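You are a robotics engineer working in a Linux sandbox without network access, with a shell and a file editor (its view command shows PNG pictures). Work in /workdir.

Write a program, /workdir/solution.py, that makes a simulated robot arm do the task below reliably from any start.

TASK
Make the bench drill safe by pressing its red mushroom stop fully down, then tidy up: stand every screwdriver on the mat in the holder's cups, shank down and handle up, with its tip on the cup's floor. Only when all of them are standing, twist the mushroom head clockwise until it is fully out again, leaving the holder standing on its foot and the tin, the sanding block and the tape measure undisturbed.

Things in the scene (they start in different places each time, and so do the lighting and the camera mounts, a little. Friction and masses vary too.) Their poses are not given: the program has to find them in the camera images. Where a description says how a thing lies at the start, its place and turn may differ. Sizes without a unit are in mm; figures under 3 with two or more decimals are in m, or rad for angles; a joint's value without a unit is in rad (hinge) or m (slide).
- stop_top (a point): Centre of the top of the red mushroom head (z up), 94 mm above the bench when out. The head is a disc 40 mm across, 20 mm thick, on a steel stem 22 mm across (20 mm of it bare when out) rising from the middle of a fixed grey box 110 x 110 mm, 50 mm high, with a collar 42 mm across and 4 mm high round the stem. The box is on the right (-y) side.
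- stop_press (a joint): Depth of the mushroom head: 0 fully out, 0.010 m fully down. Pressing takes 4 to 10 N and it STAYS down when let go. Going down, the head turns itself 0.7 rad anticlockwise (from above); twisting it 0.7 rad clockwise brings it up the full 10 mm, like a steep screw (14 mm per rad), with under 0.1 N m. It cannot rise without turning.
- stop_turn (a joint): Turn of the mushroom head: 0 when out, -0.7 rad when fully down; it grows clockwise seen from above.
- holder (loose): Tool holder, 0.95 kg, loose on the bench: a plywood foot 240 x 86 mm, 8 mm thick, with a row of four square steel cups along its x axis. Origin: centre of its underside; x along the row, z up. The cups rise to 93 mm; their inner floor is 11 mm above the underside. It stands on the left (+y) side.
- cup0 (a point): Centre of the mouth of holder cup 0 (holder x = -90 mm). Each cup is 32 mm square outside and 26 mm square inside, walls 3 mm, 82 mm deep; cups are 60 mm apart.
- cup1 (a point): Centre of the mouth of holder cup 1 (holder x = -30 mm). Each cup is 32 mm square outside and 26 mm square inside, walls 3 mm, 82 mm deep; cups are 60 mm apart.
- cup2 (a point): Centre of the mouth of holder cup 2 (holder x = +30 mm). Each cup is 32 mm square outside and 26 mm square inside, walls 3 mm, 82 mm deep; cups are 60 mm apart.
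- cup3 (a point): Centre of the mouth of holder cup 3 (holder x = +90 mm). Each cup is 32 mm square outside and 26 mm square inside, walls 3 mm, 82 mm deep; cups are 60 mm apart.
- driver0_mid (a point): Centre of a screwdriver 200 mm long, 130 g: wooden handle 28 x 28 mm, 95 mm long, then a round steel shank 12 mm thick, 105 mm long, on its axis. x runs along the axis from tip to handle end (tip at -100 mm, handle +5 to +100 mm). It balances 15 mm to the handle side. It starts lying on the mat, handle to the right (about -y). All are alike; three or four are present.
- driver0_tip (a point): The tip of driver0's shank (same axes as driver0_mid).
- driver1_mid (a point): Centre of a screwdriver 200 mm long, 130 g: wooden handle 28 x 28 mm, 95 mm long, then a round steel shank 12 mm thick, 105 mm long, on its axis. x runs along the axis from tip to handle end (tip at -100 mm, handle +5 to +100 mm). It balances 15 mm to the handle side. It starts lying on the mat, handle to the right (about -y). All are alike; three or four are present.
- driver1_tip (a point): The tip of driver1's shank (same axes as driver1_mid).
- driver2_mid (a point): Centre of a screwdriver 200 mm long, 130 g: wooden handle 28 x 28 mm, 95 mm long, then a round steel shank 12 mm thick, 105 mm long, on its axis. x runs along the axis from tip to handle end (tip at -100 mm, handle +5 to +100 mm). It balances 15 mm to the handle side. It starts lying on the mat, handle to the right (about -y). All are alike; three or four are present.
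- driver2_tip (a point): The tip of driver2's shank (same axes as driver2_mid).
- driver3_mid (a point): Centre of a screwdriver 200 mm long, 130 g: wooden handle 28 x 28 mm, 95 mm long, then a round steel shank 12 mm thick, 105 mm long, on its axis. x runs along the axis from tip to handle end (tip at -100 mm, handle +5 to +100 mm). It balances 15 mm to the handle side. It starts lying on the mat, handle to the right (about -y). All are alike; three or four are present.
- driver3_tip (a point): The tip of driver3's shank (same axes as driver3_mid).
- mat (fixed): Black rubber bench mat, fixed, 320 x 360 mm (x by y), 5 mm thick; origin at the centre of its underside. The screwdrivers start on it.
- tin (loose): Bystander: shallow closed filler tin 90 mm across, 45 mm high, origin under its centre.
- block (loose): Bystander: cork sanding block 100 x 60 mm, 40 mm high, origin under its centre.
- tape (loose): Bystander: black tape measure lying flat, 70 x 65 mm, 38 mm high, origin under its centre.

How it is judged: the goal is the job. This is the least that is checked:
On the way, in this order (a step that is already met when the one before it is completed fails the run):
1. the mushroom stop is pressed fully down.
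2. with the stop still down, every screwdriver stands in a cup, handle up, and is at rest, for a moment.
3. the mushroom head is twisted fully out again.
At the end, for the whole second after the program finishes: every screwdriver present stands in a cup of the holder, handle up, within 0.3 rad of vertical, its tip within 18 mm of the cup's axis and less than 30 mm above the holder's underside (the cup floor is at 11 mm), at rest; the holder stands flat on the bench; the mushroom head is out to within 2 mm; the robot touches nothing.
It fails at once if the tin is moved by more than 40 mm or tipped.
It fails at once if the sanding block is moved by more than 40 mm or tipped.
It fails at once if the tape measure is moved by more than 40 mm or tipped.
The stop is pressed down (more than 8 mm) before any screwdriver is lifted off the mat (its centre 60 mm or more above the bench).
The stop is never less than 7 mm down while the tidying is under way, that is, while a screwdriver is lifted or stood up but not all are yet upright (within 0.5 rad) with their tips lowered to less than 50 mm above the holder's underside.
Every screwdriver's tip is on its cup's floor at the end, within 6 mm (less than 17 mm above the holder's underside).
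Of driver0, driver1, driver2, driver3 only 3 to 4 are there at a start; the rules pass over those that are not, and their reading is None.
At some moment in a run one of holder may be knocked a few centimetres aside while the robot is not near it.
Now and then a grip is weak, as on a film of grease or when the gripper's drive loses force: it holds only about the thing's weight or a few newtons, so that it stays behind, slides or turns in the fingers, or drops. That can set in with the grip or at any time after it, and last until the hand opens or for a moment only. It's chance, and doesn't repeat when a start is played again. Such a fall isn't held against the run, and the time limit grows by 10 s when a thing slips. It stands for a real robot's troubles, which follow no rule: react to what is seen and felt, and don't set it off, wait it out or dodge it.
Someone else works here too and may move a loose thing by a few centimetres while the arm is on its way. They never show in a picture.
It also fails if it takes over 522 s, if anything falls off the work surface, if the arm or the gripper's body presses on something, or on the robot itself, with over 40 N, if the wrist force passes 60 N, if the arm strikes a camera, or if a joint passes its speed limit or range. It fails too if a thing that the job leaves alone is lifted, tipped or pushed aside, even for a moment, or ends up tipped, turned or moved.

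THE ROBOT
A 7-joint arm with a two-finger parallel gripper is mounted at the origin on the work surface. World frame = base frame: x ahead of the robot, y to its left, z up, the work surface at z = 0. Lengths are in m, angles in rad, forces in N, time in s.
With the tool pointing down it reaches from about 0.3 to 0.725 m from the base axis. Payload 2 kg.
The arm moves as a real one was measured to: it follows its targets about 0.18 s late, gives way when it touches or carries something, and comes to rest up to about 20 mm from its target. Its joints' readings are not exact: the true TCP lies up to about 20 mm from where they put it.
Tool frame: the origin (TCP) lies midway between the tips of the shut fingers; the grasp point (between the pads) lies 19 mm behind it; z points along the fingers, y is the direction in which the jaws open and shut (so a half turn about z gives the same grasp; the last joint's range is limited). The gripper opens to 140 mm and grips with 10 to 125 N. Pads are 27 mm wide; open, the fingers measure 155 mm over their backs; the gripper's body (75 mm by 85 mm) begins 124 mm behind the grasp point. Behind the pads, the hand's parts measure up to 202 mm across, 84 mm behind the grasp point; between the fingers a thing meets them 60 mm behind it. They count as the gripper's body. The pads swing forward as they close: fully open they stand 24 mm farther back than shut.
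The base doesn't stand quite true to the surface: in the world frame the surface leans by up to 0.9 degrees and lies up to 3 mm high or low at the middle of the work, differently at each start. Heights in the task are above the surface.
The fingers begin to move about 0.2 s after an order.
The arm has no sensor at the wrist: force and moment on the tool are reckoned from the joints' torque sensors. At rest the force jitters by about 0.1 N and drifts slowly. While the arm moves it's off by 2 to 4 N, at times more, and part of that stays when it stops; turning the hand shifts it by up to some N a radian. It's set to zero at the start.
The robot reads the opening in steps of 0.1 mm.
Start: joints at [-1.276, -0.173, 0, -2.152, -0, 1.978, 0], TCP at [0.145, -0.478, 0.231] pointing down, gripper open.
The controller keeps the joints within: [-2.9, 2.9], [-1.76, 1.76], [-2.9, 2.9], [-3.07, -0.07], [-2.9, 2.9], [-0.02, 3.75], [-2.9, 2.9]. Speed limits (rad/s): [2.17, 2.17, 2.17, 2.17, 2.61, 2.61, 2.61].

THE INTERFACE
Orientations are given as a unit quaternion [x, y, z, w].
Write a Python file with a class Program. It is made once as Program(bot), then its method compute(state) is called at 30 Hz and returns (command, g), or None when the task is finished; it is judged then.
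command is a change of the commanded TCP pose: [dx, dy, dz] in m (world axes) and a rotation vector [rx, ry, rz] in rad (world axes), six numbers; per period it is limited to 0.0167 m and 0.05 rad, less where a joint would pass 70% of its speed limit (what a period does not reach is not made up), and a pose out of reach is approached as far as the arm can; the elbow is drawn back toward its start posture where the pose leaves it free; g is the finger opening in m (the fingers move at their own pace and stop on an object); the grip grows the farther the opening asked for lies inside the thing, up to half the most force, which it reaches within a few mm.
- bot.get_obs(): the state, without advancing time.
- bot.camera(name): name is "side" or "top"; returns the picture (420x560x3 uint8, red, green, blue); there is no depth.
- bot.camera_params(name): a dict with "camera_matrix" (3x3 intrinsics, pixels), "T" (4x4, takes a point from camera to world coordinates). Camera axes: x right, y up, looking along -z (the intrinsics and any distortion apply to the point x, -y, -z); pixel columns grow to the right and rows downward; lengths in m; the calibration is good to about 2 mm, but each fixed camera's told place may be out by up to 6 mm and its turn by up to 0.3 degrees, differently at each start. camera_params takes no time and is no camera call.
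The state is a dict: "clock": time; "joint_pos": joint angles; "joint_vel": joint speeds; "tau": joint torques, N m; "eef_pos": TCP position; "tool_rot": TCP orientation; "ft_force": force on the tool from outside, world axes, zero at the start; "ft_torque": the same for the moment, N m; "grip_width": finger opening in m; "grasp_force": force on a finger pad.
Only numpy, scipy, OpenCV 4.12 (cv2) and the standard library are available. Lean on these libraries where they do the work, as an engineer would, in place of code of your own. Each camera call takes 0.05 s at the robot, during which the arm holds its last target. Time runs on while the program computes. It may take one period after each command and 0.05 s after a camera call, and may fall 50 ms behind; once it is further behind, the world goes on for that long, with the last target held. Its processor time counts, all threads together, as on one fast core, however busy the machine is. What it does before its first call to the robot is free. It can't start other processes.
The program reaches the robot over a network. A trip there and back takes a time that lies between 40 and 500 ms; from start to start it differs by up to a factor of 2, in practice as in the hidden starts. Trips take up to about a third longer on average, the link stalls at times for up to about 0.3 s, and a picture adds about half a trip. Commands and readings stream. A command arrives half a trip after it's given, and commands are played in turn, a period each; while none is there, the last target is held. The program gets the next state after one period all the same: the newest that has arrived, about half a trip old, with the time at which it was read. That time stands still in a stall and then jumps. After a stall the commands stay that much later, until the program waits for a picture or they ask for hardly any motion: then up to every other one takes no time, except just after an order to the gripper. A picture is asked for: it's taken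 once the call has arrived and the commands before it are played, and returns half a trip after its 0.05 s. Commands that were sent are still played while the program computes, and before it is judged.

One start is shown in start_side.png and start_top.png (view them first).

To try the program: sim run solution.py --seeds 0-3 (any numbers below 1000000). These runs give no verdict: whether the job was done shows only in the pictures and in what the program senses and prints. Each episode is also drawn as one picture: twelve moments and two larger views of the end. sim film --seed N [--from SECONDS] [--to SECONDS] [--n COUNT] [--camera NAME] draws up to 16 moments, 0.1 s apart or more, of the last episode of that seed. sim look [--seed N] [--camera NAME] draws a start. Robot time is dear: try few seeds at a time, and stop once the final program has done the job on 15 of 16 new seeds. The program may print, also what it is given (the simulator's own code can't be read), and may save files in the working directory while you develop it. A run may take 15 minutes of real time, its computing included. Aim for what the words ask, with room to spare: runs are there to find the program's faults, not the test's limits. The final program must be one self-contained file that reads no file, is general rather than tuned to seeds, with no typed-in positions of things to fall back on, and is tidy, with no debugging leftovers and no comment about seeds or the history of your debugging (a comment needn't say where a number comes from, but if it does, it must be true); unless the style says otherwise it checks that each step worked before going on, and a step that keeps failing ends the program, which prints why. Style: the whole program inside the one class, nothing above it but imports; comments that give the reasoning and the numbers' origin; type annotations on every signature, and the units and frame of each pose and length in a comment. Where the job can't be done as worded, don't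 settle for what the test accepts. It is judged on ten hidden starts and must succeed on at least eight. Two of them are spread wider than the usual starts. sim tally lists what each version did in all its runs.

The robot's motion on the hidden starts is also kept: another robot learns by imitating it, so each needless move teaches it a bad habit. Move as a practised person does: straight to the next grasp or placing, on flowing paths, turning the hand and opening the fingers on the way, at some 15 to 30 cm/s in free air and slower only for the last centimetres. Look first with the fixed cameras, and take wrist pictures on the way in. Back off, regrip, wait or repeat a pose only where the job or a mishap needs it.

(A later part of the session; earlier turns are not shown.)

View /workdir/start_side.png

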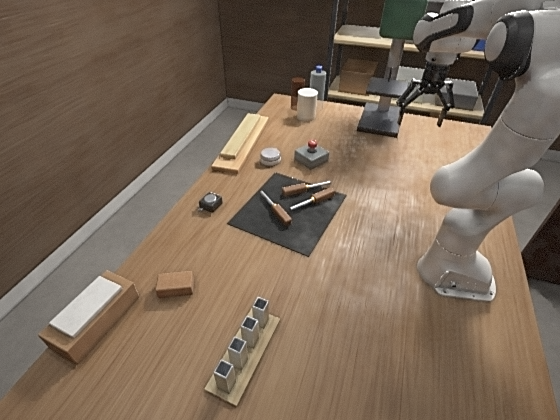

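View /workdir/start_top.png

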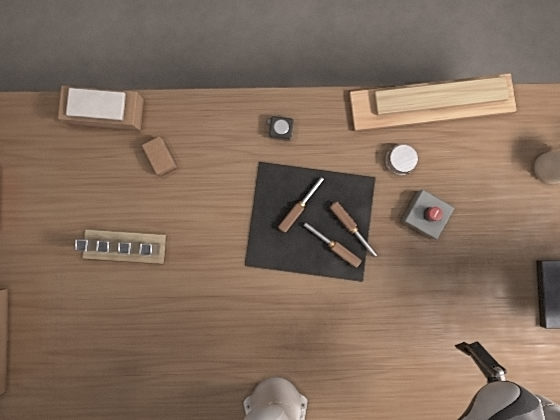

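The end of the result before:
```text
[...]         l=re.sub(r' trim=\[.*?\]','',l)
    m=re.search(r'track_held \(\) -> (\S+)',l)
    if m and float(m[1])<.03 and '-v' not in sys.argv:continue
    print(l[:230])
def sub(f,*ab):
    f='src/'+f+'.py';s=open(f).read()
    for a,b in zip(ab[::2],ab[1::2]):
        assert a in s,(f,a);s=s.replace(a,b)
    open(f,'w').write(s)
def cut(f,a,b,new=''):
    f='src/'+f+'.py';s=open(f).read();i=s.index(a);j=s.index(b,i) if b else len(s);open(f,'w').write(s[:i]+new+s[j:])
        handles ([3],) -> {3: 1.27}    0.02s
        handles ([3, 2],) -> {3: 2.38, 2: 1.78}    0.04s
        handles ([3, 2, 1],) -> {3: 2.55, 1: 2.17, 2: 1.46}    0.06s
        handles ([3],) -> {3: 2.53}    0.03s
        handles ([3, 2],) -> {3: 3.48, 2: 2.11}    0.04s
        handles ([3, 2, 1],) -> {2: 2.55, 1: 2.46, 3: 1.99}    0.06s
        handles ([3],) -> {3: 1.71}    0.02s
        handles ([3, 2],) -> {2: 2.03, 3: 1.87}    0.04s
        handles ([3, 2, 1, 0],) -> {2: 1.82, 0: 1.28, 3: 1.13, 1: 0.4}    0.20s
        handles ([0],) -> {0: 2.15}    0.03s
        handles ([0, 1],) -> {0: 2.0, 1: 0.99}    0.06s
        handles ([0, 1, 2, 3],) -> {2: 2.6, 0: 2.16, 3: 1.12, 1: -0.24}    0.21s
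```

```bash
cd /workdir && python3 -c "import black" ; python3 -c "import pyflakes"; awk 'length>110{print FILENAME":"FNR": "length}' src/*.py | wc -l; awk 'length>120{print FILENAME":"FNR": "$0}' src/*.py; cat mk.sh; cat dry.py
```

```text
53
src/g_motion.py:123:         controls = np.array([bend + rise for bend in bends for rise in rises]) + [clear + 0.15 * (end - clear), end + way_in]
src/g_motion.py:144:             if opening is not None and np.linalg.norm(self.goal[:3, 3] - start) >= min(0.11, np.linalg.norm(end - start) / 2):
src/i_look.py:74:             free &= (np.abs(offset.imag) > 0.016) | (np.abs(offset.real) > 0.15) | (np.abs(np.sin(drivers[:, 2] - other[2])) > 0.3)
src/i_look.py:151:             for value, flat in self.find_drivers(view, self.WORK + [-0.05, 0.15], 0.45, np.arange(0, 2 * np.pi, 0.09), 8):
src/i_look.py:176:         self.loose = [driver for score, driver in (self.fit_lying(old, 0.006, 0.04) for old in self.loose) if score > -0.5]
src/i_look.py:182:         likeliest = sorted(range(4), key=lambda cup: -cups[cup] - 0.7 * (cup in self.filled))[:self.total - len(self.loose)]
src/j_task.py:120:         yield from self.look(("top", "side") if hidden.min() > 0.4 else (("top", "side")[np.argmin(hidden + [0.01, 0])],))
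src/j_task.py:173:         cost += self.effort(self.q, q) + self.crowding(q, self.filled) + 10 * np.linalg.norm(places[:, :2] - mat[:2, 3], axis=1)
cat $(ls src/[a-j]*.py | LC_ALL=C sort) > solution.py; cat solution.py devtail.py > dev.py
from ana import *
from collections import deque
class Bot:
    def __init__(s,d):s.d=d
    def camera(s,n):return s.d[n]
    def camera_params(s,n):return s.d[n+'_p']
    def get_obs(s):return dict(s.d['st'],clock=1.2)
class Dry(Program):
    rnd=None
    def survey(s):
        t=time.process_time();super().survey();s.ts=time.process_time()-t;s.note=[]
        if s.rnd is not None:
            r=s.rnd;s.x[32:35]=r.uniform(.33,.55),r.uniform(.28,.45),r.uniform(0,np.pi);c=np.array([r.uniform(.45,.58),r.uniform(-.08,.03)]);a=r.uniform(0,np.pi)
            s.loose=[np.r_[c+(i-1.5)*.065*np.array([-np.sin(a),np.cos(a)]),a+np.pi*r.integers(2)+r.normal()*.1,.019,0] for i in range(4)];s.total=4
    def look(s,*a,**k):
        yield from s.hold(s.lag+2);s.rebase()
    def head_turn(s):return .7 if s.loose else 0.
    def track_driver(s,i):return True
    def track_held(s):s.note.append(f'a{abs(np.arcsin(np.sin(s.held[2]))):.2f} u{s.unseen(s.q[None],s.place(s.goal@s.in_hand(s.held),np.outer([-.15,-.1,-.07,-.04,-.01],[1,0,0])))[:,0]}');return 0
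    def handles(s,c):return {0:2}
    def options(s,*a):
        r=super().options(*a);s.note.append(f'{min(o[0] for o in r):.0f}');return r
    def lay_down(s):s.note.append('LAY');yield from super().lay_down()
def run(i,rnd=None):
    d=pickle.load(open(f'data/s{i}.pkl','rb'));P=Dry(Bot(d));P.rnd=rnd;st=dict(d['st']);H=deque(maxlen=18);Q=[];X=[];G=[];cpu=[];C=[]
    for n in range(9000):
        t=time.process_time();r=P.compute(st);cpu.append(time.process_time()-t)
        if r is None:break
        H.append((P.q-P.x[:7],r[1]));q,g=H[0];Q.append(P.q);X.append(P.goal[:3,3]);C.append(r[0])
        G.append(P.gaps(*P.robot_balls(P.q[None]),P.filled)[0,:,3:].min() if P.filled else 1)
        st=dict(st,clock=n/30,joint_pos=q,grip_width=max(g,.026) if P.filled or P.x[31]>.005 else g,grasp_force=60*(g<.04),ft_force=np.array([0,0,20.*(P.goal[2,3]<.1)]))
    Q=np.array(Q);X=np.array(X);cpu=np.array(cpu)
    print(i,P.total,f'T={n/30:.0f} len={np.linalg.norm(np.diff(X,axis=0),axis=1).sum():.2f} zmax={X[:,2].max():.2f} qd={np.abs(np.diff(Q,axis=0)).max()*30:.2f} q4[{Q[:,3].min():.2f},{Q[:,3].max():.2f}] q5 {np.abs(Q[:,4]).max():.2f} q6 {Q[:,5].max():.2f} q7 {np.abs(Q[:,6]).max():.2f} q7len {np.abs(np.diff(Q[:,6])).sum():.1f} cpu {P.ts:.1f} {np.sort(cpu)[::-1][[0,1,2,8]].round(2)} {np.median(cpu):.4f}',*P.note)
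    return P,X,Q
if __name__=='__main__':
    S=[]
    for i in range(12):
        P,X,Q=run(i,np.random.default_rng(i+int(sys.argv[1])) if len(sys.argv)>1 else None)
        if i<4:t=np.arange(len(X))/30;S+=[('x',t,X),('q',t,Q)]
    plot(S,'a.png',H=170)
Traceback (most recent call last):
  File "<string>", line 1, in <module>
    import black
ModuleNotFoundError: No module named 'black'
```

```bash
cd /workdir && cp -r src src_v8 && cp solution.py sol_v8.py && python3 -m pyflakes solution.py; awk 'length>110{print FILENAME":"FNR": "$0}' src/*.py; python3 - <<'E'
import ast
t=ast.parse(open('solution.py').read())
for n in ast.walk(t):
    if isinstance(n,ast.FunctionDef):
        if n.returns is None or any(a.annotation is None and a.arg!='self' for a in n.args.args):print('ann',n.name)
for n in t.body[-1].body:
    if isinstance(n,ast.FunctionDef) and not ast.get_docstring(n):print('doc',n.name)
src=open('solution.py').read()
import re
for n in t.body[-1].body:
    nm=n.name if hasattr(n,'name') else n.targets[0].id if isinstance(n,ast.Assign) else None
    if nm and not re.search(r'\.'+nm+r'\b',src):print('unused',nm)
E
```

```text
src/e_edges.py:12:             parts = (self.box((0.0525, 0, 0), (0.095, self.HANDLE, self.HANDLE)), self.cylinder(0.006, -0.1, 0.005, 0))
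src/f1_search.py:8:         for pixel, radius, depth in zip(self.project(view, centres), radii, (eye[:3, 3] - centres) @ eye[:3, 2]):
src/f1_search.py:10:                 cv2.circle(mask, np.int32(pixel.round()).tolist(), int(view.matrix[0, 0] * radius / depth) + 1, 0.0, -1)
src/f1_search.py:80:             rim = self.patches(head, 0.004, (0.012, 0.012), [(0.034, 0), (-0.034, 0), (0, 0.034), (0, -0.034)])
src/f1_search.py:81:             corners = self.patches(case, 0.004, (0.02, 0.02), list(itertools.product((-0.044, 0.044), repeat=2)))
src/f1_search.py:82:             return self.patches(head, 0.004, (0.03, 0.03), [(0, 0)])[0] - rim.max(axis=0) + corners.mean(axis=0)
src/f1_search.py:104:             mouths = sum(self.plan_view(v, image, flat, self.CUP_MOUTH, half, 0.004) for v, _, image in layers)
src/f1_search.py:146:                                           and np.linalg.norm(flat[:2] - other[:2]) > 0.015 for _, other in found):
src/f2_fit.py:10:         marks = np.vstack([np.outer([*stations, -0.1, 0.005, 0.0995], [1, 0, 0]), np.eye(3)[1:] * 0.01 + [0.094, 0, 0]])
src/f2_fit.py:17:         ways = np.concatenate([across, along, 0.77 * along + 0.64 * across, 0.77 * along - 0.64 * across], axis=1)
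src/f2_fit.py:24:         half = np.concatenate([0.53 * size[:, :1], reach[:, :1]], axis=1).repeat(9, axis=1) * depth[:, 17:] / depth
src/f2_fit.py:32:         bare[:, 40:] = (np.sum(toward * poses[:, :3, 0], axis=1) > 0.6 * np.linalg.norm(toward, axis=1))[:, None]
src/f2_fit.py:46:             inside, outside, core = (self.sample(self.masked[view.name], at) for at in (within, without, axis))
src/f2_fit.py:54:             stretches = np.float32(np.r_[np.arange(37) // 3, 13, 13, 13, 14, 14, 14] == np.arange(15)[:, None])
src/f2_fit.py:62:             edge[:, [3, 4, 5, 9, 10, 11, 13, 14]] *= wooden.reshape(-1, 3, 3).mean(axis=2)[:, [0, 1, 2, 0, 1, 2, 2, 2]]
src/f2_fit.py:83:             index = np.argmax(scores - 0.25 * np.sum(((trials - guess) / np.maximum(reach, 1e-6)) ** 2, axis=1))
src/g_motion.py:45:             errors = self.place(np.array([pose for pose, _ in past]), steer) - self.place(self.pose("hand"), steer)
src/g_motion.py:77:         speeds = speed * (0.55 + 0.45 * self.ease(np.linalg.norm(path[1:, :3, 3] - path[0, :3, 3], axis=1) / 0.12))
src/g_motion.py:123:         controls = np.array([bend + rise for bend in bends for rise in rises]) + [clear + 0.15 * (end - clear), end + way_in]
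src/g_motion.py:125:         arcs = ((1 - u) ** 3 * clear + 3 * (1 - u) ** 2 * u * first + 3 * (1 - u) * u ** 2 * second + u ** 3 * end
src/g_motion.py:130:         wanted = np.minimum(*(gaps[:, i, None] + 0.3 * np.linalg.norm(balls - balls[:, i, None], axis=3)[..., None]
src/g_motion.py:134:         overstretch = np.maximum(stretch - max(0.685, *stretch[0, [0, -1]]), min(0.33, *stretch[0, [0, -1]]) - stretch)
src/g_motion.py:135:         cost = (np.linalg.norm(np.diff(arcs, axis=1), axis=2).sum(axis=1) + 40 * overstretch.max(axis=1).clip(min=0)
src/g_motion.py:144:             if opening is not None and np.linalg.norm(self.goal[:3, 3] - start) >= min(0.11, np.linalg.norm(end - start) / 2):
src/g_motion.py:169:             aligned |= n > aligning and (np.linalg.norm(error - seen * axis) < tolerance or n > aligning + 100)
src/h_plan.py:14:             change = pull + turned @ np.linalg.solve(jacobian @ turned + 2e-4 * np.eye(6), error - jacobian @ pull)
src/h_plan.py:37:             groups.append((self.place(driver, stations[:, None] * [1, 0, 0]), np.where(stations < 0, 0.007, 0.018)))
src/h_plan.py:51:         return np.stack([self.outside(local[body] - centre, size) - radii for body, centre, size in boxes], axis=-1)
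src/h_plan.py:146:         below, strain_below = self.solve(self.moved(poses, (self.CUP_FLOOR - self.HOVER) * self.UP).reshape(-1, 4, 4))
src/h_plan.py:147:         top, side = self.unseen(above, self.place(drivers[0], np.outer([-0.15, -0.1, -0.07, -0.04, -0.01], [1, 0, 0])))
src/h_plan.py:161:             onward = np.min(place_cost + self.effort(low.reshape(2, -1, 1, 7), placed), axis=2) + [[0.0], [1.5]]
src/i_look.py:27:         value, flat = self.find_holder(self.WORK + 0.3 * np.array([-0.3, 1.2]), 0.33, np.arange(0, np.pi, 0.1))
src/i_look.py:34:         for value, flat in self.find_drivers(top, self.x[self.SLOT["mat"]], 0.22, np.arange(0, 2 * np.pi, 0.09), 5):
src/i_look.py:74:             free &= (np.abs(offset.imag) > 0.016) | (np.abs(offset.real) > 0.15) | (np.abs(np.sin(drivers[:, 2] - other[2])) > 0.3)
src/i_look.py:81:         return self.fit_driver(self.lying, guess, (reach, reach, turn, 0, 0), (step, step, min(turn, 0.06), 1, 1),
src/i_look.py:91:             score, driver = max((score + 0.2, driver), self.fit_lying(rough, 0.012, 0.04), key=lambda fit: fit[0])
src/i_look.py:151:             for value, flat in self.find_drivers(view, self.WORK + [-0.05, 0.15], 0.45, np.arange(0, 2 * np.pi, 0.09), 8):
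src/i_look.py:155:                 ends = np.append(flat[:2], 0.019) + np.outer([-0.1, 0.1], [np.cos(flat[2]), np.sin(flat[2]), 0])
src/i_look.py:161:                 rival, propped = self.fit_driver(self.lying, propped[np.argmax(self.evidence(self.lying(propped)))],
src/i_look.py:162:                                                  (0.008, 0.008, 0.04, 0.004, 0.04), (0.004, 0.004, 0.04, 0.004, 0.04))
src/i_look.py:176:         self.loose = [driver for score, driver in (self.fit_lying(old, 0.006, 0.04) for old in self.loose) if score > -0.5]
src/i_look.py:180:                 if score > 2.0 and len(self.loose) + sure < self.total and self.apart(driver[None], self.loose)[0]:
src/i_look.py:182:         likeliest = sorted(range(4), key=lambda cup: -cups[cup] - 0.7 * (cup in self.filled))[:self.total - len(self.loose)]
src/j_task.py:28:                 pressed = -0.003 < depth - self.HEAD_TRAVEL < 0.01 and self.state["ft_force"][2] - unloaded > 14
src/j_task.py:87:         if self.state["grasp_force"] < 20 or abs(self.state["grip_width"] - self.thickness(pinched[0])) > 0.007:
src/j_task.py:92:         self.held = np.array([pinched[0], pinched[2] * np.sign(hand[1, 1]), np.arctan2(-hand[0, 2], hand[0, 0])])
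src/j_task.py:120:         yield from self.look(("top", "side") if hidden.min() > 0.4 else (("top", "side")[np.argmin(hidden + [0.01, 0])],))
src/j_task.py:147:             entering, seated = (self.standing(cup, self.CUP_MOUTH - depth, np.array([heading * np.pi / 12]), lean)[0]
src/j_task.py:149:             down = yield from self.approach(entering @ np.linalg.inv(hold), entering[:3, 0], self.place(hold, self.TIP),
src/j_task.py:150:                                             depth + 0.008, 0.0025, depth - 0.012, seated @ np.linalg.inv(hold))
src/j_task.py:167:         spots = self.place(mat, np.array(list(itertools.product(np.linspace(-0.09, 0.09, 7), repeat=2))) @ np.eye(2, 3))
src/j_task.py:173:         cost += self.effort(self.q, q) + self.crowding(q, self.filled) + 10 * np.linalg.norm(places[:, :2] - mat[:2, 3], axis=1)
src/j_task.py:236:             yield from self.travel(away[np.argmin(strain + self.effort(self.q, q) + 20 * hidden)], np.zeros(3))
doc __init__
doc compute
doc next_cup
doc mask_robot
doc job
unused Action
unused __init__
unused compute
```

```bash
cd /workdir && cat > tidy1.py <<'E'
from ed import *
sub('a_head',
'''    thing's own frame to the world frame unless a comment says otherwise. Every action is a
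    generator that yields one command per period.
''','''    thing's own frame to the world frame unless a comment says otherwise. Every action is a
    generator that yields one command per period. Sizes of things come from the task; colour
    weights and limits on scores lie between what sample pictures give with and without the thing.
''',
'''# handle on the mat''','''# wood''',
'''    TILTS = np.array([0.15, 0.3, 0.45, 0.6, 0.72])  # rad, the hand's choice of leans at a grasp
''','''    TILTS = np.array([0.15, 0.3, 0.45, 0.6, 0.72])  # rad, the hand's choice of leans at a grasp
    HEADINGS = np.arange(24) * np.pi / 12  # rad about the vertical, its choice where any will do
''')
sub('b_init',
'''    WORK = np.array([0.5, 0.0])  # m, world: the middle of the arm's reach, round which things are sought
''','''    # m, world: middles of the arm's reach and of its left half, round which things are sought.
    WORK = np.array([0.5, 0.0])
    LEFT = np.array([0.41, 0.36])
''',
'''    def __init__(self, bot: Any) -> None:
''','''    def __init__(self, bot: Any) -> None:
        """Set up what is known before the first look."""
''',
'''float] | None:
''','''float] | None:
        """The next change of the tool's target (m, rad; world axes) and the opening (m)."""
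''',
'''        self.loosened |= self.held is not None and state["grasp_force"] < 30  # half the usual
''','''        self.loosened |= self.held is not None and state["grasp_force"] < 30  # N, half the usual
''')
sub('d_filter','''        middle = np.array([0.5, 0.0, 0.0])
''','''        middle = np.append(self.WORK, 0.0)
''')
sub('e_edges',
'''            parts = (self.box((0.0525, 0, 0), (0.095, self.HANDLE, self.HANDLE)), self.cylinder(0.006, -0.1, 0.005, 0))
''','''            parts = (self.box((0.0525, 0, 0), (0.095, self.HANDLE, self.HANDLE)),
                     self.cylinder(self.SHANK / 2, -0.1, 0.005, 0))
''',
'''(0.32, 0.36, 0.005))], self.DARK,
                               cups)]''','''(0.32, 0.36, 0.005))], self.DARK, cups)]''',
'"""What a body looks like."""','"""What a body looks like, with the fingers at an opening (m)."""',
'''        def hull(world: np.ndarray) -> tuple[np.ndarray, ...]:
''','''        def hull(world: np.ndarray) -> tuple[np.ndarray, ...]:
            """Indices, pixels, normals and side lengths of the outline of points (m, world)."""
''')
sub('f1_search',
'''        for pixel, radius, depth in zip(self.project(view, centres), radii, (eye[:3, 3] - centres) @ eye[:3, 2]):
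            if depth > radius:
                cv2.circle(mask, np.int32(pixel.round()).tolist(), int(view.matrix[0, 0] * radius / depth) + 1, 0.0, -1)
''','''        depths = (eye[:3, 3] - centres) @ eye[:3, 2]
        for pixel, radius, depth in zip(self.project(view, centres), radii, depths):
            if depth > radius:
                size = int(view.matrix[0, 0] * radius / depth) + 1
                cv2.circle(mask, np.int32(pixel.round()).tolist(), size, 0.0, -1)
''',
'''            rim = self.patches(head, 0.004, (0.012, 0.012), [(0.034, 0), (-0.034, 0), (0, 0.034), (0, -0.034)])
            corners = self.patches(case, 0.004, (0.02, 0.02), list(itertools.product((-0.044, 0.044), repeat=2)))
            return self.patches(head, 0.004, (0.03, 0.03), [(0, 0)])[0] - rim.max(axis=0) + corners.mean(axis=0)
''','''            disc = self.patches(head, 0.004, (0.03, 0.03), [(0, 0)])[0]
            rim = self.patches(head, 0.004, (0.012, 0.012), 0.034 * np.vstack([np.eye(2), -np.eye(2)]))
            corners = self.patches(case, 0.004, (0.02, 0.02), self.box(0.0, 0.088)[::2, :2])
            return disc - rim.max(axis=0) + corners.mean(axis=0)
''',
'offsets: Sequence[tuple[float, float]]','offsets: Sequence[tuple[float, float]] | np.ndarray',
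'''            mouths = sum(self.plan_view(v, image, flat, self.CUP_MOUTH, half, 0.004) for v, _, image in layers)
''','''            mouths = sum(self.plan_view(v, image, flat, self.CUP_MOUTH, half, 0.004)
                         for v, _, image in layers)
''',
'''        def shank_centre(flat: np.ndarray) -> np.ndarray:
            return flat[:2] - 0.054 * np.array([np.cos(flat[2]), np.sin(flat[2])])
''','''        def distinct(a: np.ndarray, b: np.ndarray) -> bool:
            """Whether two finds share neither their shank nor their centre."""
            shanks = [flat[:2] - 0.054 * np.array([np.cos(flat[2]), np.sin(flat[2])]) for flat in (a, b)]
            return np.linalg.norm(shanks[0] - shanks[1]) > 0.025 and np.linalg.norm(a[:2] - b[:2]) > 0.015
''',
'''all(np.linalg.norm(shank_centre(flat) - shank_centre(other)) > 0.025
                                          and np.linalg.norm(flat[:2] - other[:2]) > 0.015 for _, other in found):
''','''all(distinct(flat, other) for _, other in found):
''',
'''    def find_drivers(self, view: View, centre: Any, reach: float, yaws: np.ndarray,
                     count: int) -> list[tuple[float, np.ndarray]]:
        """Scores and (x, y, yaw), bench frame, of up to count lying screwdrivers, best first.
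''','''    def find_drivers(self, view: View, centre: Any, reach: float,
                     count: int) -> list[tuple[float, np.ndarray]]:
        """Scores and (x, y, yaw), bench frame, of up to count screwdrivers within reach (m) of a centre.
''',
'self.sweep(score, centre, reach, 0.135, yaws, count)','self.sweep(score, centre, reach, 0.135, np.arange(0, 2 * np.pi, 0.09), count)',
'''"""Score and (x, y, yaw), bench frame, of the best plywood foot with dark mouths above."""''',
'''"""Score and (x, y, yaw), bench frame, of the holder within reach (m) of a centre.

        It is a plywood foot with the dark mouths of its empty cups above it.
        """''')
sub('f2_fit',
'''        marks = np.vstack([np.outer([*stations, -0.1, 0.005, 0.0995], [1, 0, 0]), np.eye(3)[1:] * 0.01 + [0.094, 0, 0]])
''','''        marks = np.vstack([np.outer([*stations, -0.1, 0.005, 0.0995], [1, 0, 0]),
                           np.eye(3)[1:] * 0.01 + [0.094, 0, 0]])  # m, screwdriver frame
''',
'''        # How far the handle's section reaches in four directions: a square with rounded corners.
        ways = np.concatenate([across, along, 0.77 * along + 0.64 * across, 0.77 * along - 0.64 * across], axis=1)
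''','''        # How far the handle's section reaches in four directions: a square with rounded corners.
        slanted = [0.77 * along + side * across for side in (0.64, -0.64)]  # 40 degrees either way
        ways = np.concatenate([across, along, *slanted], axis=1)
''',
'''        half = np.concatenate([0.53 * size[:, :1], reach[:, :1]], axis=1).repeat(9, axis=1) * depth[:, 17:] / depth
''','''        half = np.concatenate([0.53 * size[:, :1], reach[:, :1]], axis=1).repeat(9, axis=1)
        half = half * depth[:, 17:] / depth
''',
'''        bare[:, 40:] = (np.sum(toward * poses[:, :3, 0], axis=1) > 0.6 * np.linalg.norm(toward, axis=1))[:, None]
''','''        facing = np.sum(toward * poses[:, :3, 0], axis=1) > 0.6 * np.linalg.norm(toward, axis=1)
        bare[:, 40:] = facing[:, None]
''',
'''        total = np.zeros(len(poses))
''','''        # Three rim points make a stretch: averaging them before taking the size quells the noise.
        # Stretches 0 to 5 run up one side, 6 to 11 up the other; 12 is the tip, 13 and 14 the far end.
        stretches = np.float32(np.r_[np.arange(37) // 3, 13, 13, 13, 14, 14, 14] == np.arange(15)[:, None])
        opposite, handle = np.r_[6:12, 0:6, 12, 14, 13], np.r_[3:6, 9:12, 13, 14]
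        total = np.zeros(len(poses))
''',
'''            # Three points make a stretch: averaging them before taking the size quells the noise.
            stretches = np.float32(np.r_[np.arange(37) // 3, 13, 13, 13, 14, 14, 14] == np.arange(15)[:, None])
''','',
'''            opposite = np.r_[6:12, 0:6, 12, 14, 13]
''','',
'edge[:, [3, 4, 5, 9, 10, 11, 13, 14]] *=','edge[:, handle] *=',
'''            inside, outside, core = (self.sample(self.masked[view.name], at) for at in (within, without, axis))
''','''            image = self.masked[view.name]
            inside, outside, core = (self.sample(image, at) for at in (within, without, axis))
''',
'''            index = np.argmax(scores - 0.25 * np.sum(((trials - guess) / np.maximum(reach, 1e-6)) ** 2, axis=1))
''','''            pull = 0.25 * np.sum(((trials - guess) / np.maximum(reach, 1e-6)) ** 2, axis=1)
            index = np.argmax(scores - pull)
''',
'''"""Pose(s) of a lying screwdriver from (x, y, yaw, height of its centre, pitch), bench frame."""''',
'''"""Pose(s) of a lying screwdriver from (x, y, yaw, centre's height, pitch); m, rad, bench frame."""''')
sub('g_motion',
'''            errors = self.place(np.array([pose for pose, _ in past]), steer) - self.place(self.pose("hand"), steer)
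''','''            goals = np.array([pose for pose, _ in past])
            errors = self.place(goals, steer) - self.place(self.pose("hand"), steer)
''',
'''        speeds = speed * (0.55 + 0.45 * self.ease(np.linalg.norm(path[1:, :3, 3] - path[0, :3, 3], axis=1) / 0.12))
''','''        gone = np.linalg.norm(path[1:, :3, 3] - path[0, :3, 3], axis=1)
        speeds = speed * (0.55 + 0.45 * self.ease(gone / 0.12))
''',
'''        controls = np.array([bend + rise for bend in bends for rise in rises]) + [clear + 0.15 * (end - clear), end + way_in]
''','''        controls = np.array([bend + rise for bend in bends for rise in rises])
        controls += [clear + 0.15 * (end - clear), end + way_in]
''',
'''        arcs = ((1 - u) ** 3 * clear + 3 * (1 - u) ** 2 * u * first + 3 * (1 - u) * u ** 2 * second + u ** 3 * end
                - (1 - backing) * self.way_out)
''','''        arcs = ((1 - u) ** 3 * clear + 3 * (1 - u) ** 2 * u * first + 3 * (1 - u) * u ** 2 * second
                + u ** 3 * end - (1 - backing) * self.way_out)
''',
'''        wanted = np.minimum(*(gaps[:, i, None] + 0.3 * np.linalg.norm(balls - balls[:, i, None], axis=3)[..., None]
                              for i in (0, -1))).clip(max=0.045)
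''','''        from_ends = [gaps[:, i, None] + 0.3 * np.linalg.norm(balls - balls[:, i, None], axis=3)[..., None]
                     for i in (0, -1)]
        wanted = np.minimum(*from_ends).clip(max=0.045)
''',
'''        overstretch = np.maximum(stretch - max(0.685, *stretch[0, [0, -1]]), min(0.33, *stretch[0, [0, -1]]) - stretch)
        cost = (np.linalg.norm(np.diff(arcs, axis=1), axis=2).sum(axis=1) + 40 * overstretch.max(axis=1).clip(min=0)
''','''        at_ends = stretch[0, [0, -1]]
        strain = np.abs(stretch - stretch.clip(min(0.33, *at_ends), max(0.685, *at_ends))).max(axis=1)
        cost = (np.linalg.norm(np.diff(arcs, axis=1), axis=2).sum(axis=1) + 40 * strain
''',
'''        self.way_out = np.zeros(3)
        for command in self.follow(path, joints):
            if opening is not None and np.linalg.norm(self.goal[:3, 3] - start) >= min(0.11, np.linalg.norm(end - start) / 2):
''','''        self.way_out, leeway = np.zeros(3), min(0.11, np.linalg.norm(end - start) / 2)
        for command in self.follow(path, joints):
            if opening is not None and np.linalg.norm(self.goal[:3, 3] - start) >= leeway:
''',
'''            aligned |= n > aligning and (np.linalg.norm(error - seen * axis) < tolerance or n > aligning + 100)
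''','''            on_line = np.linalg.norm(error - seen * axis) < tolerance
            aligned |= n > aligning and (on_line or n > aligning + 100)
''')
sub('h_plan',
'''            change = pull + turned @ np.linalg.solve(jacobian @ turned + 2e-4 * np.eye(6), error - jacobian @ pull)
''','''            damped = jacobian @ turned + 2e-4 * np.eye(6)
            change = pull + turned @ np.linalg.solve(damped, error - jacobian @ pull)
''',
'''            stations = np.linspace(-0.095, 0.085, 7)
            driver = self.tool(q) @ self.in_hand(self.held)
            groups.append((self.place(driver, stations[:, None] * [1, 0, 0]), np.where(stations < 0, 0.007, 0.018)))
''','''            stations = np.linspace(-0.095, 0.085, 7)  # m along the screwdriver
            spine = self.place(self.tool(q) @ self.in_hand(self.held), stations[:, None] * [1, 0, 0])
            groups.append((spine, np.where(stations < 0, 0.007, 0.018)))
''',
'''        return np.stack([self.outside(local[body] - centre, size) - radii for body, centre, size in boxes], axis=-1)
''','''        return np.stack([self.outside(local[body] - centre, size) - radii
                         for body, centre, size in boxes], axis=-1)
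''',
'''        boxes = [("stop", (0, 0, 0.025)''','''        # Each box has a centre and a size, m, in the frame of the body it belongs to.
        boxes = [("stop", (0, 0, 0.025)''',
'''        yaws = np.arange(24) * np.pi / 12
        drivers = self.standing(cup, self.HOVER, yaws, self.LEAN)
''','''        drivers = self.standing(cup, self.HOVER, self.HEADINGS, self.LEAN)
''',
'''        below, strain_below = self.solve(self.moved(poses, (self.CUP_FLOOR - self.HOVER) * self.UP).reshape(-1, 4, 4))
        top, side = self.unseen(above, self.place(drivers[0], np.outer([-0.15, -0.1, -0.07, -0.04, -0.01], [1, 0, 0])))
''','''        seated = self.moved(poses, (self.CUP_FLOOR - self.HOVER) * self.UP)
        below, strain_below = self.solve(seated.reshape(-1, 4, 4))
        sights = np.outer([-0.15, -0.1, -0.07, -0.04, -0.01], [1, 0, 0])  # m: the cup's mouth and the shank
        top, side = self.unseen(above, self.place(drivers[0], sights))
''',
'''            onward = np.min(place_cost + self.effort(low.reshape(2, -1, 1, 7), placed), axis=2) + [[0.0], [1.5]]
''','''            onward = np.min(place_cost + self.effort(low.reshape(2, -1, 1, 7), placed), axis=2)
            onward[1] += 1.5  # held near its end, it turns more easily in the fingers
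''',
'''        for self.order in ([0, 1, 2, 3], [3, 2, 1, 0]):
            costs.append((sum(cost for cost, *_ in self.options(self.order[2], self.order[:2])), self.order))
''','''        for order in ([0, 1, 2, 3], [3, 2, 1, 0]):
            self.order = order
            costs.append((sum(cost for cost, *_ in self.options(order[2], order[:2])), order))
''',
'''    def next_cup(self) -> int:
''','''    def next_cup(self) -> int:
        """The first empty cup in the order of filling."""
''')
sub('i_look',
'''    def mask_robot(self) -> None:
''','''    def mask_robot(self) -> None:
        """Mark in the latest pictures what the robot hides."""
''',
'self.WORK + 0.3 * np.array([-0.3, 1.2]), 0.33','self.LEFT, 0.33',
'0.22, np.arange(0, 2 * np.pi, 0.09), 5)','0.22, 5)',
'''            free &= (np.abs(offset.imag) > 0.016) | (np.abs(offset.real) > 0.15) | (np.abs(np.sin(drivers[:, 2] - other[2])) > 0.3)
''','''            crossed = np.abs(np.sin(drivers[:, 2] - other[2])) > 0.3
            free &= crossed | (np.abs(offset.imag) > 0.016) | (np.abs(offset.real) > 0.15)
''',
'''        return self.fit_driver(self.lying, guess, (reach, reach, turn, 0, 0), (step, step, min(turn, 0.06), 1, 1),
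                               lambda''','''        return self.fit_driver(self.lying, guess, (reach, reach, turn, 0, 0),
                               (step, step, min(turn, 0.06), 1, 1), lambda''',
'''            score, driver = max((score + 0.2, driver), self.fit_lying(rough, 0.012, 0.04), key=lambda fit: fit[0])
''','''            fits = (score + 0.2, driver), self.fit_lying(rough, 0.012, 0.04)
            score, driver = max(fits, key=lambda fit: fit[0])
''',
'self.find_drivers(view, self.WORK + [-0.05, 0.15], 0.45, np.arange(0, 2 * np.pi, 0.09), 8)','self.find_drivers(view, (self.WORK + self.LEFT) / 2, 0.45, 8)',
'''"""Search the whole reach for screwdrivers not yet accounted for: evidence and place of each.''',
'''"""Search round the mat and the holder for screwdrivers not accounted for: evidence and places.''',
'''                ends = np.append(flat[:2], 0.019) + np.outer([-0.1, 0.1], [np.cos(flat[2]), np.sin(flat[2]), 0])
                ends = ends + (eye - ends) * (heights - 0.019) / (eye[2] - 0.019)
''','''                ends = np.outer([-0.1, 0.1], [np.cos(flat[2]), np.sin(flat[2]), 0]) + [*flat[:2], on_mat]
                ends = ends + (eye - ends) * (heights - on_mat) / (eye[2] - on_mat)
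''',
'''        found = []
        heights''','''        found, on_mat = [], self.MAT_TOP + self.HANDLE / 2  # m, height at which find_drivers() looks
        heights''',
'self.lying_height(driver) < self.HANDLE / 2 + self.MAT_TOP','self.lying_height(driver) < on_mat',
'''                rival, propped = self.fit_driver(self.lying, propped[np.argmax(self.evidence(self.lying(propped)))],
                                                 (0.008, 0.008, 0.04, 0.004, 0.04), (0.004, 0.004, 0.04, 0.004, 0.04))
''','''                guess = propped[np.argmax(self.evidence(self.lying(propped)))]
                step = np.array([0.004, 0.004, 0.04, 0.004, 0.04])
                rival, propped = self.fit_driver(self.lying, guess, step * [2, 2, 1, 1, 1], step)
''')
cut('i_look','        cups = self.handles(range(4))',None,'''        cups = self.handles(range(4))
        fits = [self.fit_lying(old, 0.006, 0.04) for old in self.loose]
        self.loose = [driver for score, driver in fits if score > -0.5]
        sure = sum(cups[cup] > (0.2 if cup in self.filled else 0.9) for cup in cups)
        if len(self.loose) + sure < self.total:
            for score, driver in self.find_fallen():
                missing = len(self.loose) + sure < self.total
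                if missing and score > 2.0 and self.apart(driver[None], self.loose)[0]:
                    self.loose.append(driver)
        # The rest must stand in cups. One that was seen in its cup when it was let go needs little
        # proof, since its neighbours may hide its handle; one that has fallen into a cup needs more.
        ranked = sorted(cups, key=lambda cup: -cups[cup] - 1.4 * (cup in self.filled))
        filled = ranked[:self.total - len(self.loose)]
        if any(cups[cup] < (-0.8 if cup in self.filled else 0.6) for cup in filled):
            return False
        self.filled = sorted(filled, key=self.order.index)
        return True

''')
sub('j_task',
'self.hand_turns(np.arange(24) * np.pi / 12,','self.hand_turns(self.HEADINGS,',
'self.hand_turns(np.arange(12) * np.pi / 6,','self.hand_turns(self.HEADINGS,',
'''                pressed = -0.003 < depth - self.HEAD_TRAVEL < 0.01 and self.state["ft_force"][2] - unloaded > 14
''','''                borne = self.state["ft_force"][2] - unloaded
                pressed = -0.003 < depth - self.HEAD_TRAVEL < 0.01 and borne > 14
''',
'''        if self.state["grasp_force"] < 20 or abs(self.state["grip_width"] - self.thickness(pinched[0])) > 0.007:
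''','''        misfit = abs(self.state["grip_width"] - self.thickness(pinched[0]))
        if self.state["grasp_force"] < 20 or misfit > 0.007:
''',
'''        self.held = np.array([pinched[0], pinched[2] * np.sign(hand[1, 1]), np.arctan2(-hand[0, 2], hand[0, 0])])
''','''        pitch = np.arctan2(-hand[0, 2], hand[0, 0])
        self.held = np.array([pinched[0], pinched[2] * np.sign(hand[1, 1]), pitch])
''',
'''        In the cup the shank is at most 7 mm off its axis, beside it at least 22 mm. From 35 mm up
        inside the cup, the tip simply drops to the floor.
''','''        In the cup the shank is at most 7 mm off its axis, beside it at least 22 mm. A tip that is
        inside the cup and within 35 mm of its floor drops the rest of the way.
''',
'''        hidden = self.unseen(self.q[None], foot)[:, 0]
        yield from self.look(("top", "side") if hidden.min() > 0.4 else (("top", "side")[np.argmin(hidden + [0.01, 0])],))
''','''        top, side = self.unseen(self.q[None], foot)[:, 0]
        clearer = "top" if top < side else "side"
        yield from self.look(("top", "side") if min(top, side) > 0.4 else (clearer,))
''',
'''            entering, seated = (self.standing(cup, self.CUP_MOUTH - depth, np.array([heading * np.pi / 12]), lean)[0]
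                                @ self.rigid(0.0, nudges[misses]) for lean in (self.LEAN, -self.LEAN))
            down = yield from self.approach(entering @ np.linalg.inv(hold), entering[:3, 0], self.place(hold, self.TIP),
                                            depth + 0.008, 0.0025, depth - 0.012, seated @ np.linalg.inv(hold))
''','''            entering, seated = (self.standing(cup, self.CUP_MOUTH - depth, self.HEADINGS, lean)[heading]
                                @ self.rigid(0.0, nudges[misses]) for lean in (self.LEAN, -self.LEAN))
            # The tip must be in line 8 mm above the mouth, and is past any harm 12 mm below it.
            down = yield from self.approach(
                entering @ np.linalg.inv(hold), entering[:3, 0], self.place(hold, self.TIP), gate=depth + 0.008,
                tolerance=0.0025, guard=depth - 0.012, final=seated @ np.linalg.inv(hold))
'''.replace("self.place(hold, self.TIP), gate=depth + 0.008,\n                tolerance","self.place(hold, self.TIP),\n                gate=depth + 0.008, tolerance"),
'''        spots = self.place(mat, np.array(list(itertools.product(np.linspace(-0.09, 0.09, 7), repeat=2))) @ np.eye(2, 3))
''','''        grid = np.linspace(-0.09, 0.09, 7)  # m, mat frame
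        spots = self.place(mat, np.array([(x, y, 0.0) for x in grid for y in grid]))
''',
'''        cost += self.effort(self.q, q) + self.crowding(q, self.filled) + 10 * np.linalg.norm(places[:, :2] - mat[:2, 3], axis=1)
''','''        cost += self.effort(self.q, q) + self.crowding(q, self.filled)
        cost += 10 * np.linalg.norm(places[:, :2] - mat[:2, 3], axis=1)
''',
'''            ways = self.rigid(np.outer(np.arange(12) * np.pi / 6, self.UP), 0.0)[:, :3, 0]
''','''            ways = self.rigid(np.outer(self.HEADINGS[::2], self.UP), 0.0)[:, :3, 0]
''',
'''            yield from self.travel(away[np.argmin(strain + self.effort(self.q, q) + 20 * hidden)], np.zeros(3))
''','''            best = np.argmin(strain + self.effort(self.q, q) + 20 * hidden)
            yield from self.travel(away[best], np.zeros(3))
''',
'''            # 0.14 rad is 2 mm. If the stripe cannot be made out, a second twist makes sure.
            if attempt > 0 if turn is None else turn < 0.09:
                return True
''','''            # 0.09 rad is 1.3 mm. If the stripe cannot be made out, a second twist makes sure.
            out = attempt > 0 if turn is None else turn < 0.09
            if out:
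                return True
''',
'''    def job(self) -> Action:
''','''    def job(self) -> Action:
        """The whole task, in the order it is asked for."""
''',
'edges[best], 0.008, 0.005)','edges[best], gate=0.008, tolerance=0.005)',
'self.PINCH, 0.038, 0.004)','self.PINCH, gate=0.038, tolerance=0.004)',
'self.PINCH, 0.022, 0.005)','self.PINCH, gate=0.022, tolerance=0.005)',
'''        target = driver @ grasp
''','''        target = driver @ grasp
        # At the gate the fingertips are still above the handles.
''',
'''            self.grip = 0.036
''','''            self.grip = 0.036  # m, 4 mm inside the head
''')
E
python3 tidy1.py && sh mk.sh && python3 -m pyflakes solution.py; awk 'length>110{print FILENAME":"FNR": "$0}' src/*.py; export OMP_NUM_THREADS=1 OPENBLAS_NUM_THREADS=1; python3 dry.py | cut -c1-200
```

```text
src/i_look.py:84:                                (step, step, min(turn, 0.06), 1, 1), lambda drivers: self.apart(drivers, others))
Done: the screwdrivers stand in the holder and the stop is out again.
0 4 T=64 len=5.94 zmax=0.27 qd=1.05 q4[-2.66,-1.13] q5 1.12 q6 2.48 q7 2.38 q7len 13.0 cpu 1.1 [1.27 0.21 0.12 0.08] 0.0009 3 3 2 a0.72 u[0. 0.] 3 a0.45 u[0.2 0. ] 3 a0.45 u[0. 0.] 3 a0.15 u[0. 0.]
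Done: the screwdrivers stand in the holder and the stop is out again.
1 3 T=50 len=4.27 zmax=0.26 qd=1.19 q4[-2.34,-1.12] q5 0.97 q6 2.53 q7 2.42 q7len 11.2 cpu 1.0 [1.2  0.1  0.09 0.04] 0.0008 3 4 3 a0.60 u[0. 0.] 3 a0.15 u[0. 0.] 3 a0.45 u[0. 0.]
Done: the screwdrivers stand in the holder and the stop is out again.
2 4 T=68 len=6.44 zmax=0.27 qd=1.20 q4[-2.66,-1.04] q5 1.41 q6 2.52 q7 2.27 q7len 13.2 cpu 1.0 [1.14 0.2  0.19 0.06] 0.0009 3 3 3 a0.15 u[0.2 0. ] 3 a0.72 u[0. 0.] 3 a0.45 u[0. 0.] 4 a0.72 u[0. 0.]
Done: the screwdrivers stand in the holder and the stop is out again.
3 4 T=66 len=6.27 zmax=0.26 qd=1.12 q4[-2.45,-1.29] q5 1.40 q6 2.38 q7 2.40 q7len 15.9 cpu 1.1 [1.27 0.12 0.11 0.06] 0.0008 3 3 2 a0.60 u[0. 0.] 4 a0.60 u[0.2 0. ] 2 a0.45 u[0. 0.] 2 a0.60 u[0. 0.]
Done: the screwdrivers stand in the holder and the stop is out again.
4 3 T=50 len=4.80 zmax=0.26 qd=1.09 q4[-2.62,-1.58] q5 1.35 q6 2.47 q7 2.38 q7len 7.7 cpu 1.0 [1.14 0.1  0.09 0.04] 0.0008 4 3 2 a0.72 u[0. 0.] 2 a0.45 u[0.2 0. ] 3 a0.72 u[0. 0.]
Done: the screwdrivers stand in the holder and the stop is out again.
5 4 T=66 len=6.28 zmax=0.27 qd=1.39 q4[-2.71,-1.35] q5 1.24 q6 2.47 q7 2.14 q7len 17.8 cpu 1.0 [1.16 0.11 0.11 0.06] 0.0008 3 3 2 a0.72 u[0.2 0. ] 3 a0.45 u[0. 0.] 3 a0.72 u[0. 0.] 5 a0.15 u[0. 0.]
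Done: the screwdrivers stand in the holder and the stop is out again.
6 3 T=51 len=5.20 zmax=0.27 qd=1.07 q4[-2.24,-1.23] q5 1.26 q6 2.51 q7 2.01 q7len 7.5 cpu 0.9 [1.08 0.09 0.09 0.03] 0.0008 4 3 3 a0.45 u[0. 0.] 2 a0.15 u[0. 0.] 3 a0.15 u[0. 0.]
Done: the screwdrivers stand in the holder and the stop is out again.
7 3 T=52 len=5.47 zmax=0.26 qd=1.02 q4[-2.79,-1.26] q5 1.35 q6 2.84 q7 1.58 q7len 8.5 cpu 0.9 [1.08 0.09 0.09 0.04] 0.0008 4 3 3 a0.15 u[0.2 0. ] 4 a0.15 u[0. 0.] 5 a0.15 u[0. 0.]
Done: the screwdrivers stand in the holder and the stop is out again.
8 4 T=65 len=6.17 zmax=0.27 qd=1.40 q4[-2.71,-1.37] q5 1.22 q6 2.40 q7 2.32 q7len 15.3 cpu 0.9 [1.08 0.1  0.1  0.05] 0.0008 4 3 2 a0.72 u[0.  0.2] 2 a0.60 u[0. 0.] 3 a0.72 u[0. 0.] 5 a0.15 u[0. 0.]
Done: the screwdrivers stand in the holder and the stop is out again.
9 4 T=67 len=6.56 zmax=0.27 qd=1.16 q4[-2.74,-1.11] q5 1.38 q6 2.49 q7 2.31 q7len 15.7 cpu 0.9 [1.03 0.1  0.1  0.06] 0.0008 3 3 2 a0.60 u[0.2 0. ] 3 a0.60 u[0. 0.] 3 a0.72 u[0. 0.] 4 a0.72 u[0. 0.]
Done: the screwdrivers stand in the holder and the stop is out again.
10 4 T=64 len=6.15 zmax=0.27 qd=1.14 q4[-2.68,-1.54] q5 1.38 q6 2.47 q7 2.24 q7len 11.5 cpu 0.9 [1.04 0.1  0.09 0.06] 0.0008 3 3 2 a0.60 u[0.2 0. ] 3 a0.72 u[0. 0.] 3 a0.72 u[0.4 0. ] 2 a0.45 u[0. 0.]
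Done: the screwdrivers stand in the holder and the stop is out again.
11 4 T=64 len=6.31 zmax=0.26 qd=1.08 q4[-2.77,-1.48] q5 1.29 q6 2.45 q7 2.32 q7len 13.1 cpu 0.9 [1.05 0.1  0.09 0.05] 0.0008 3 4 2 a0.72 u[0. 0.] 3 a0.45 u[0.2 0. ] 3 a0.45 u[0. 0.] 4 a0.72 u[0.2 0. ]
```

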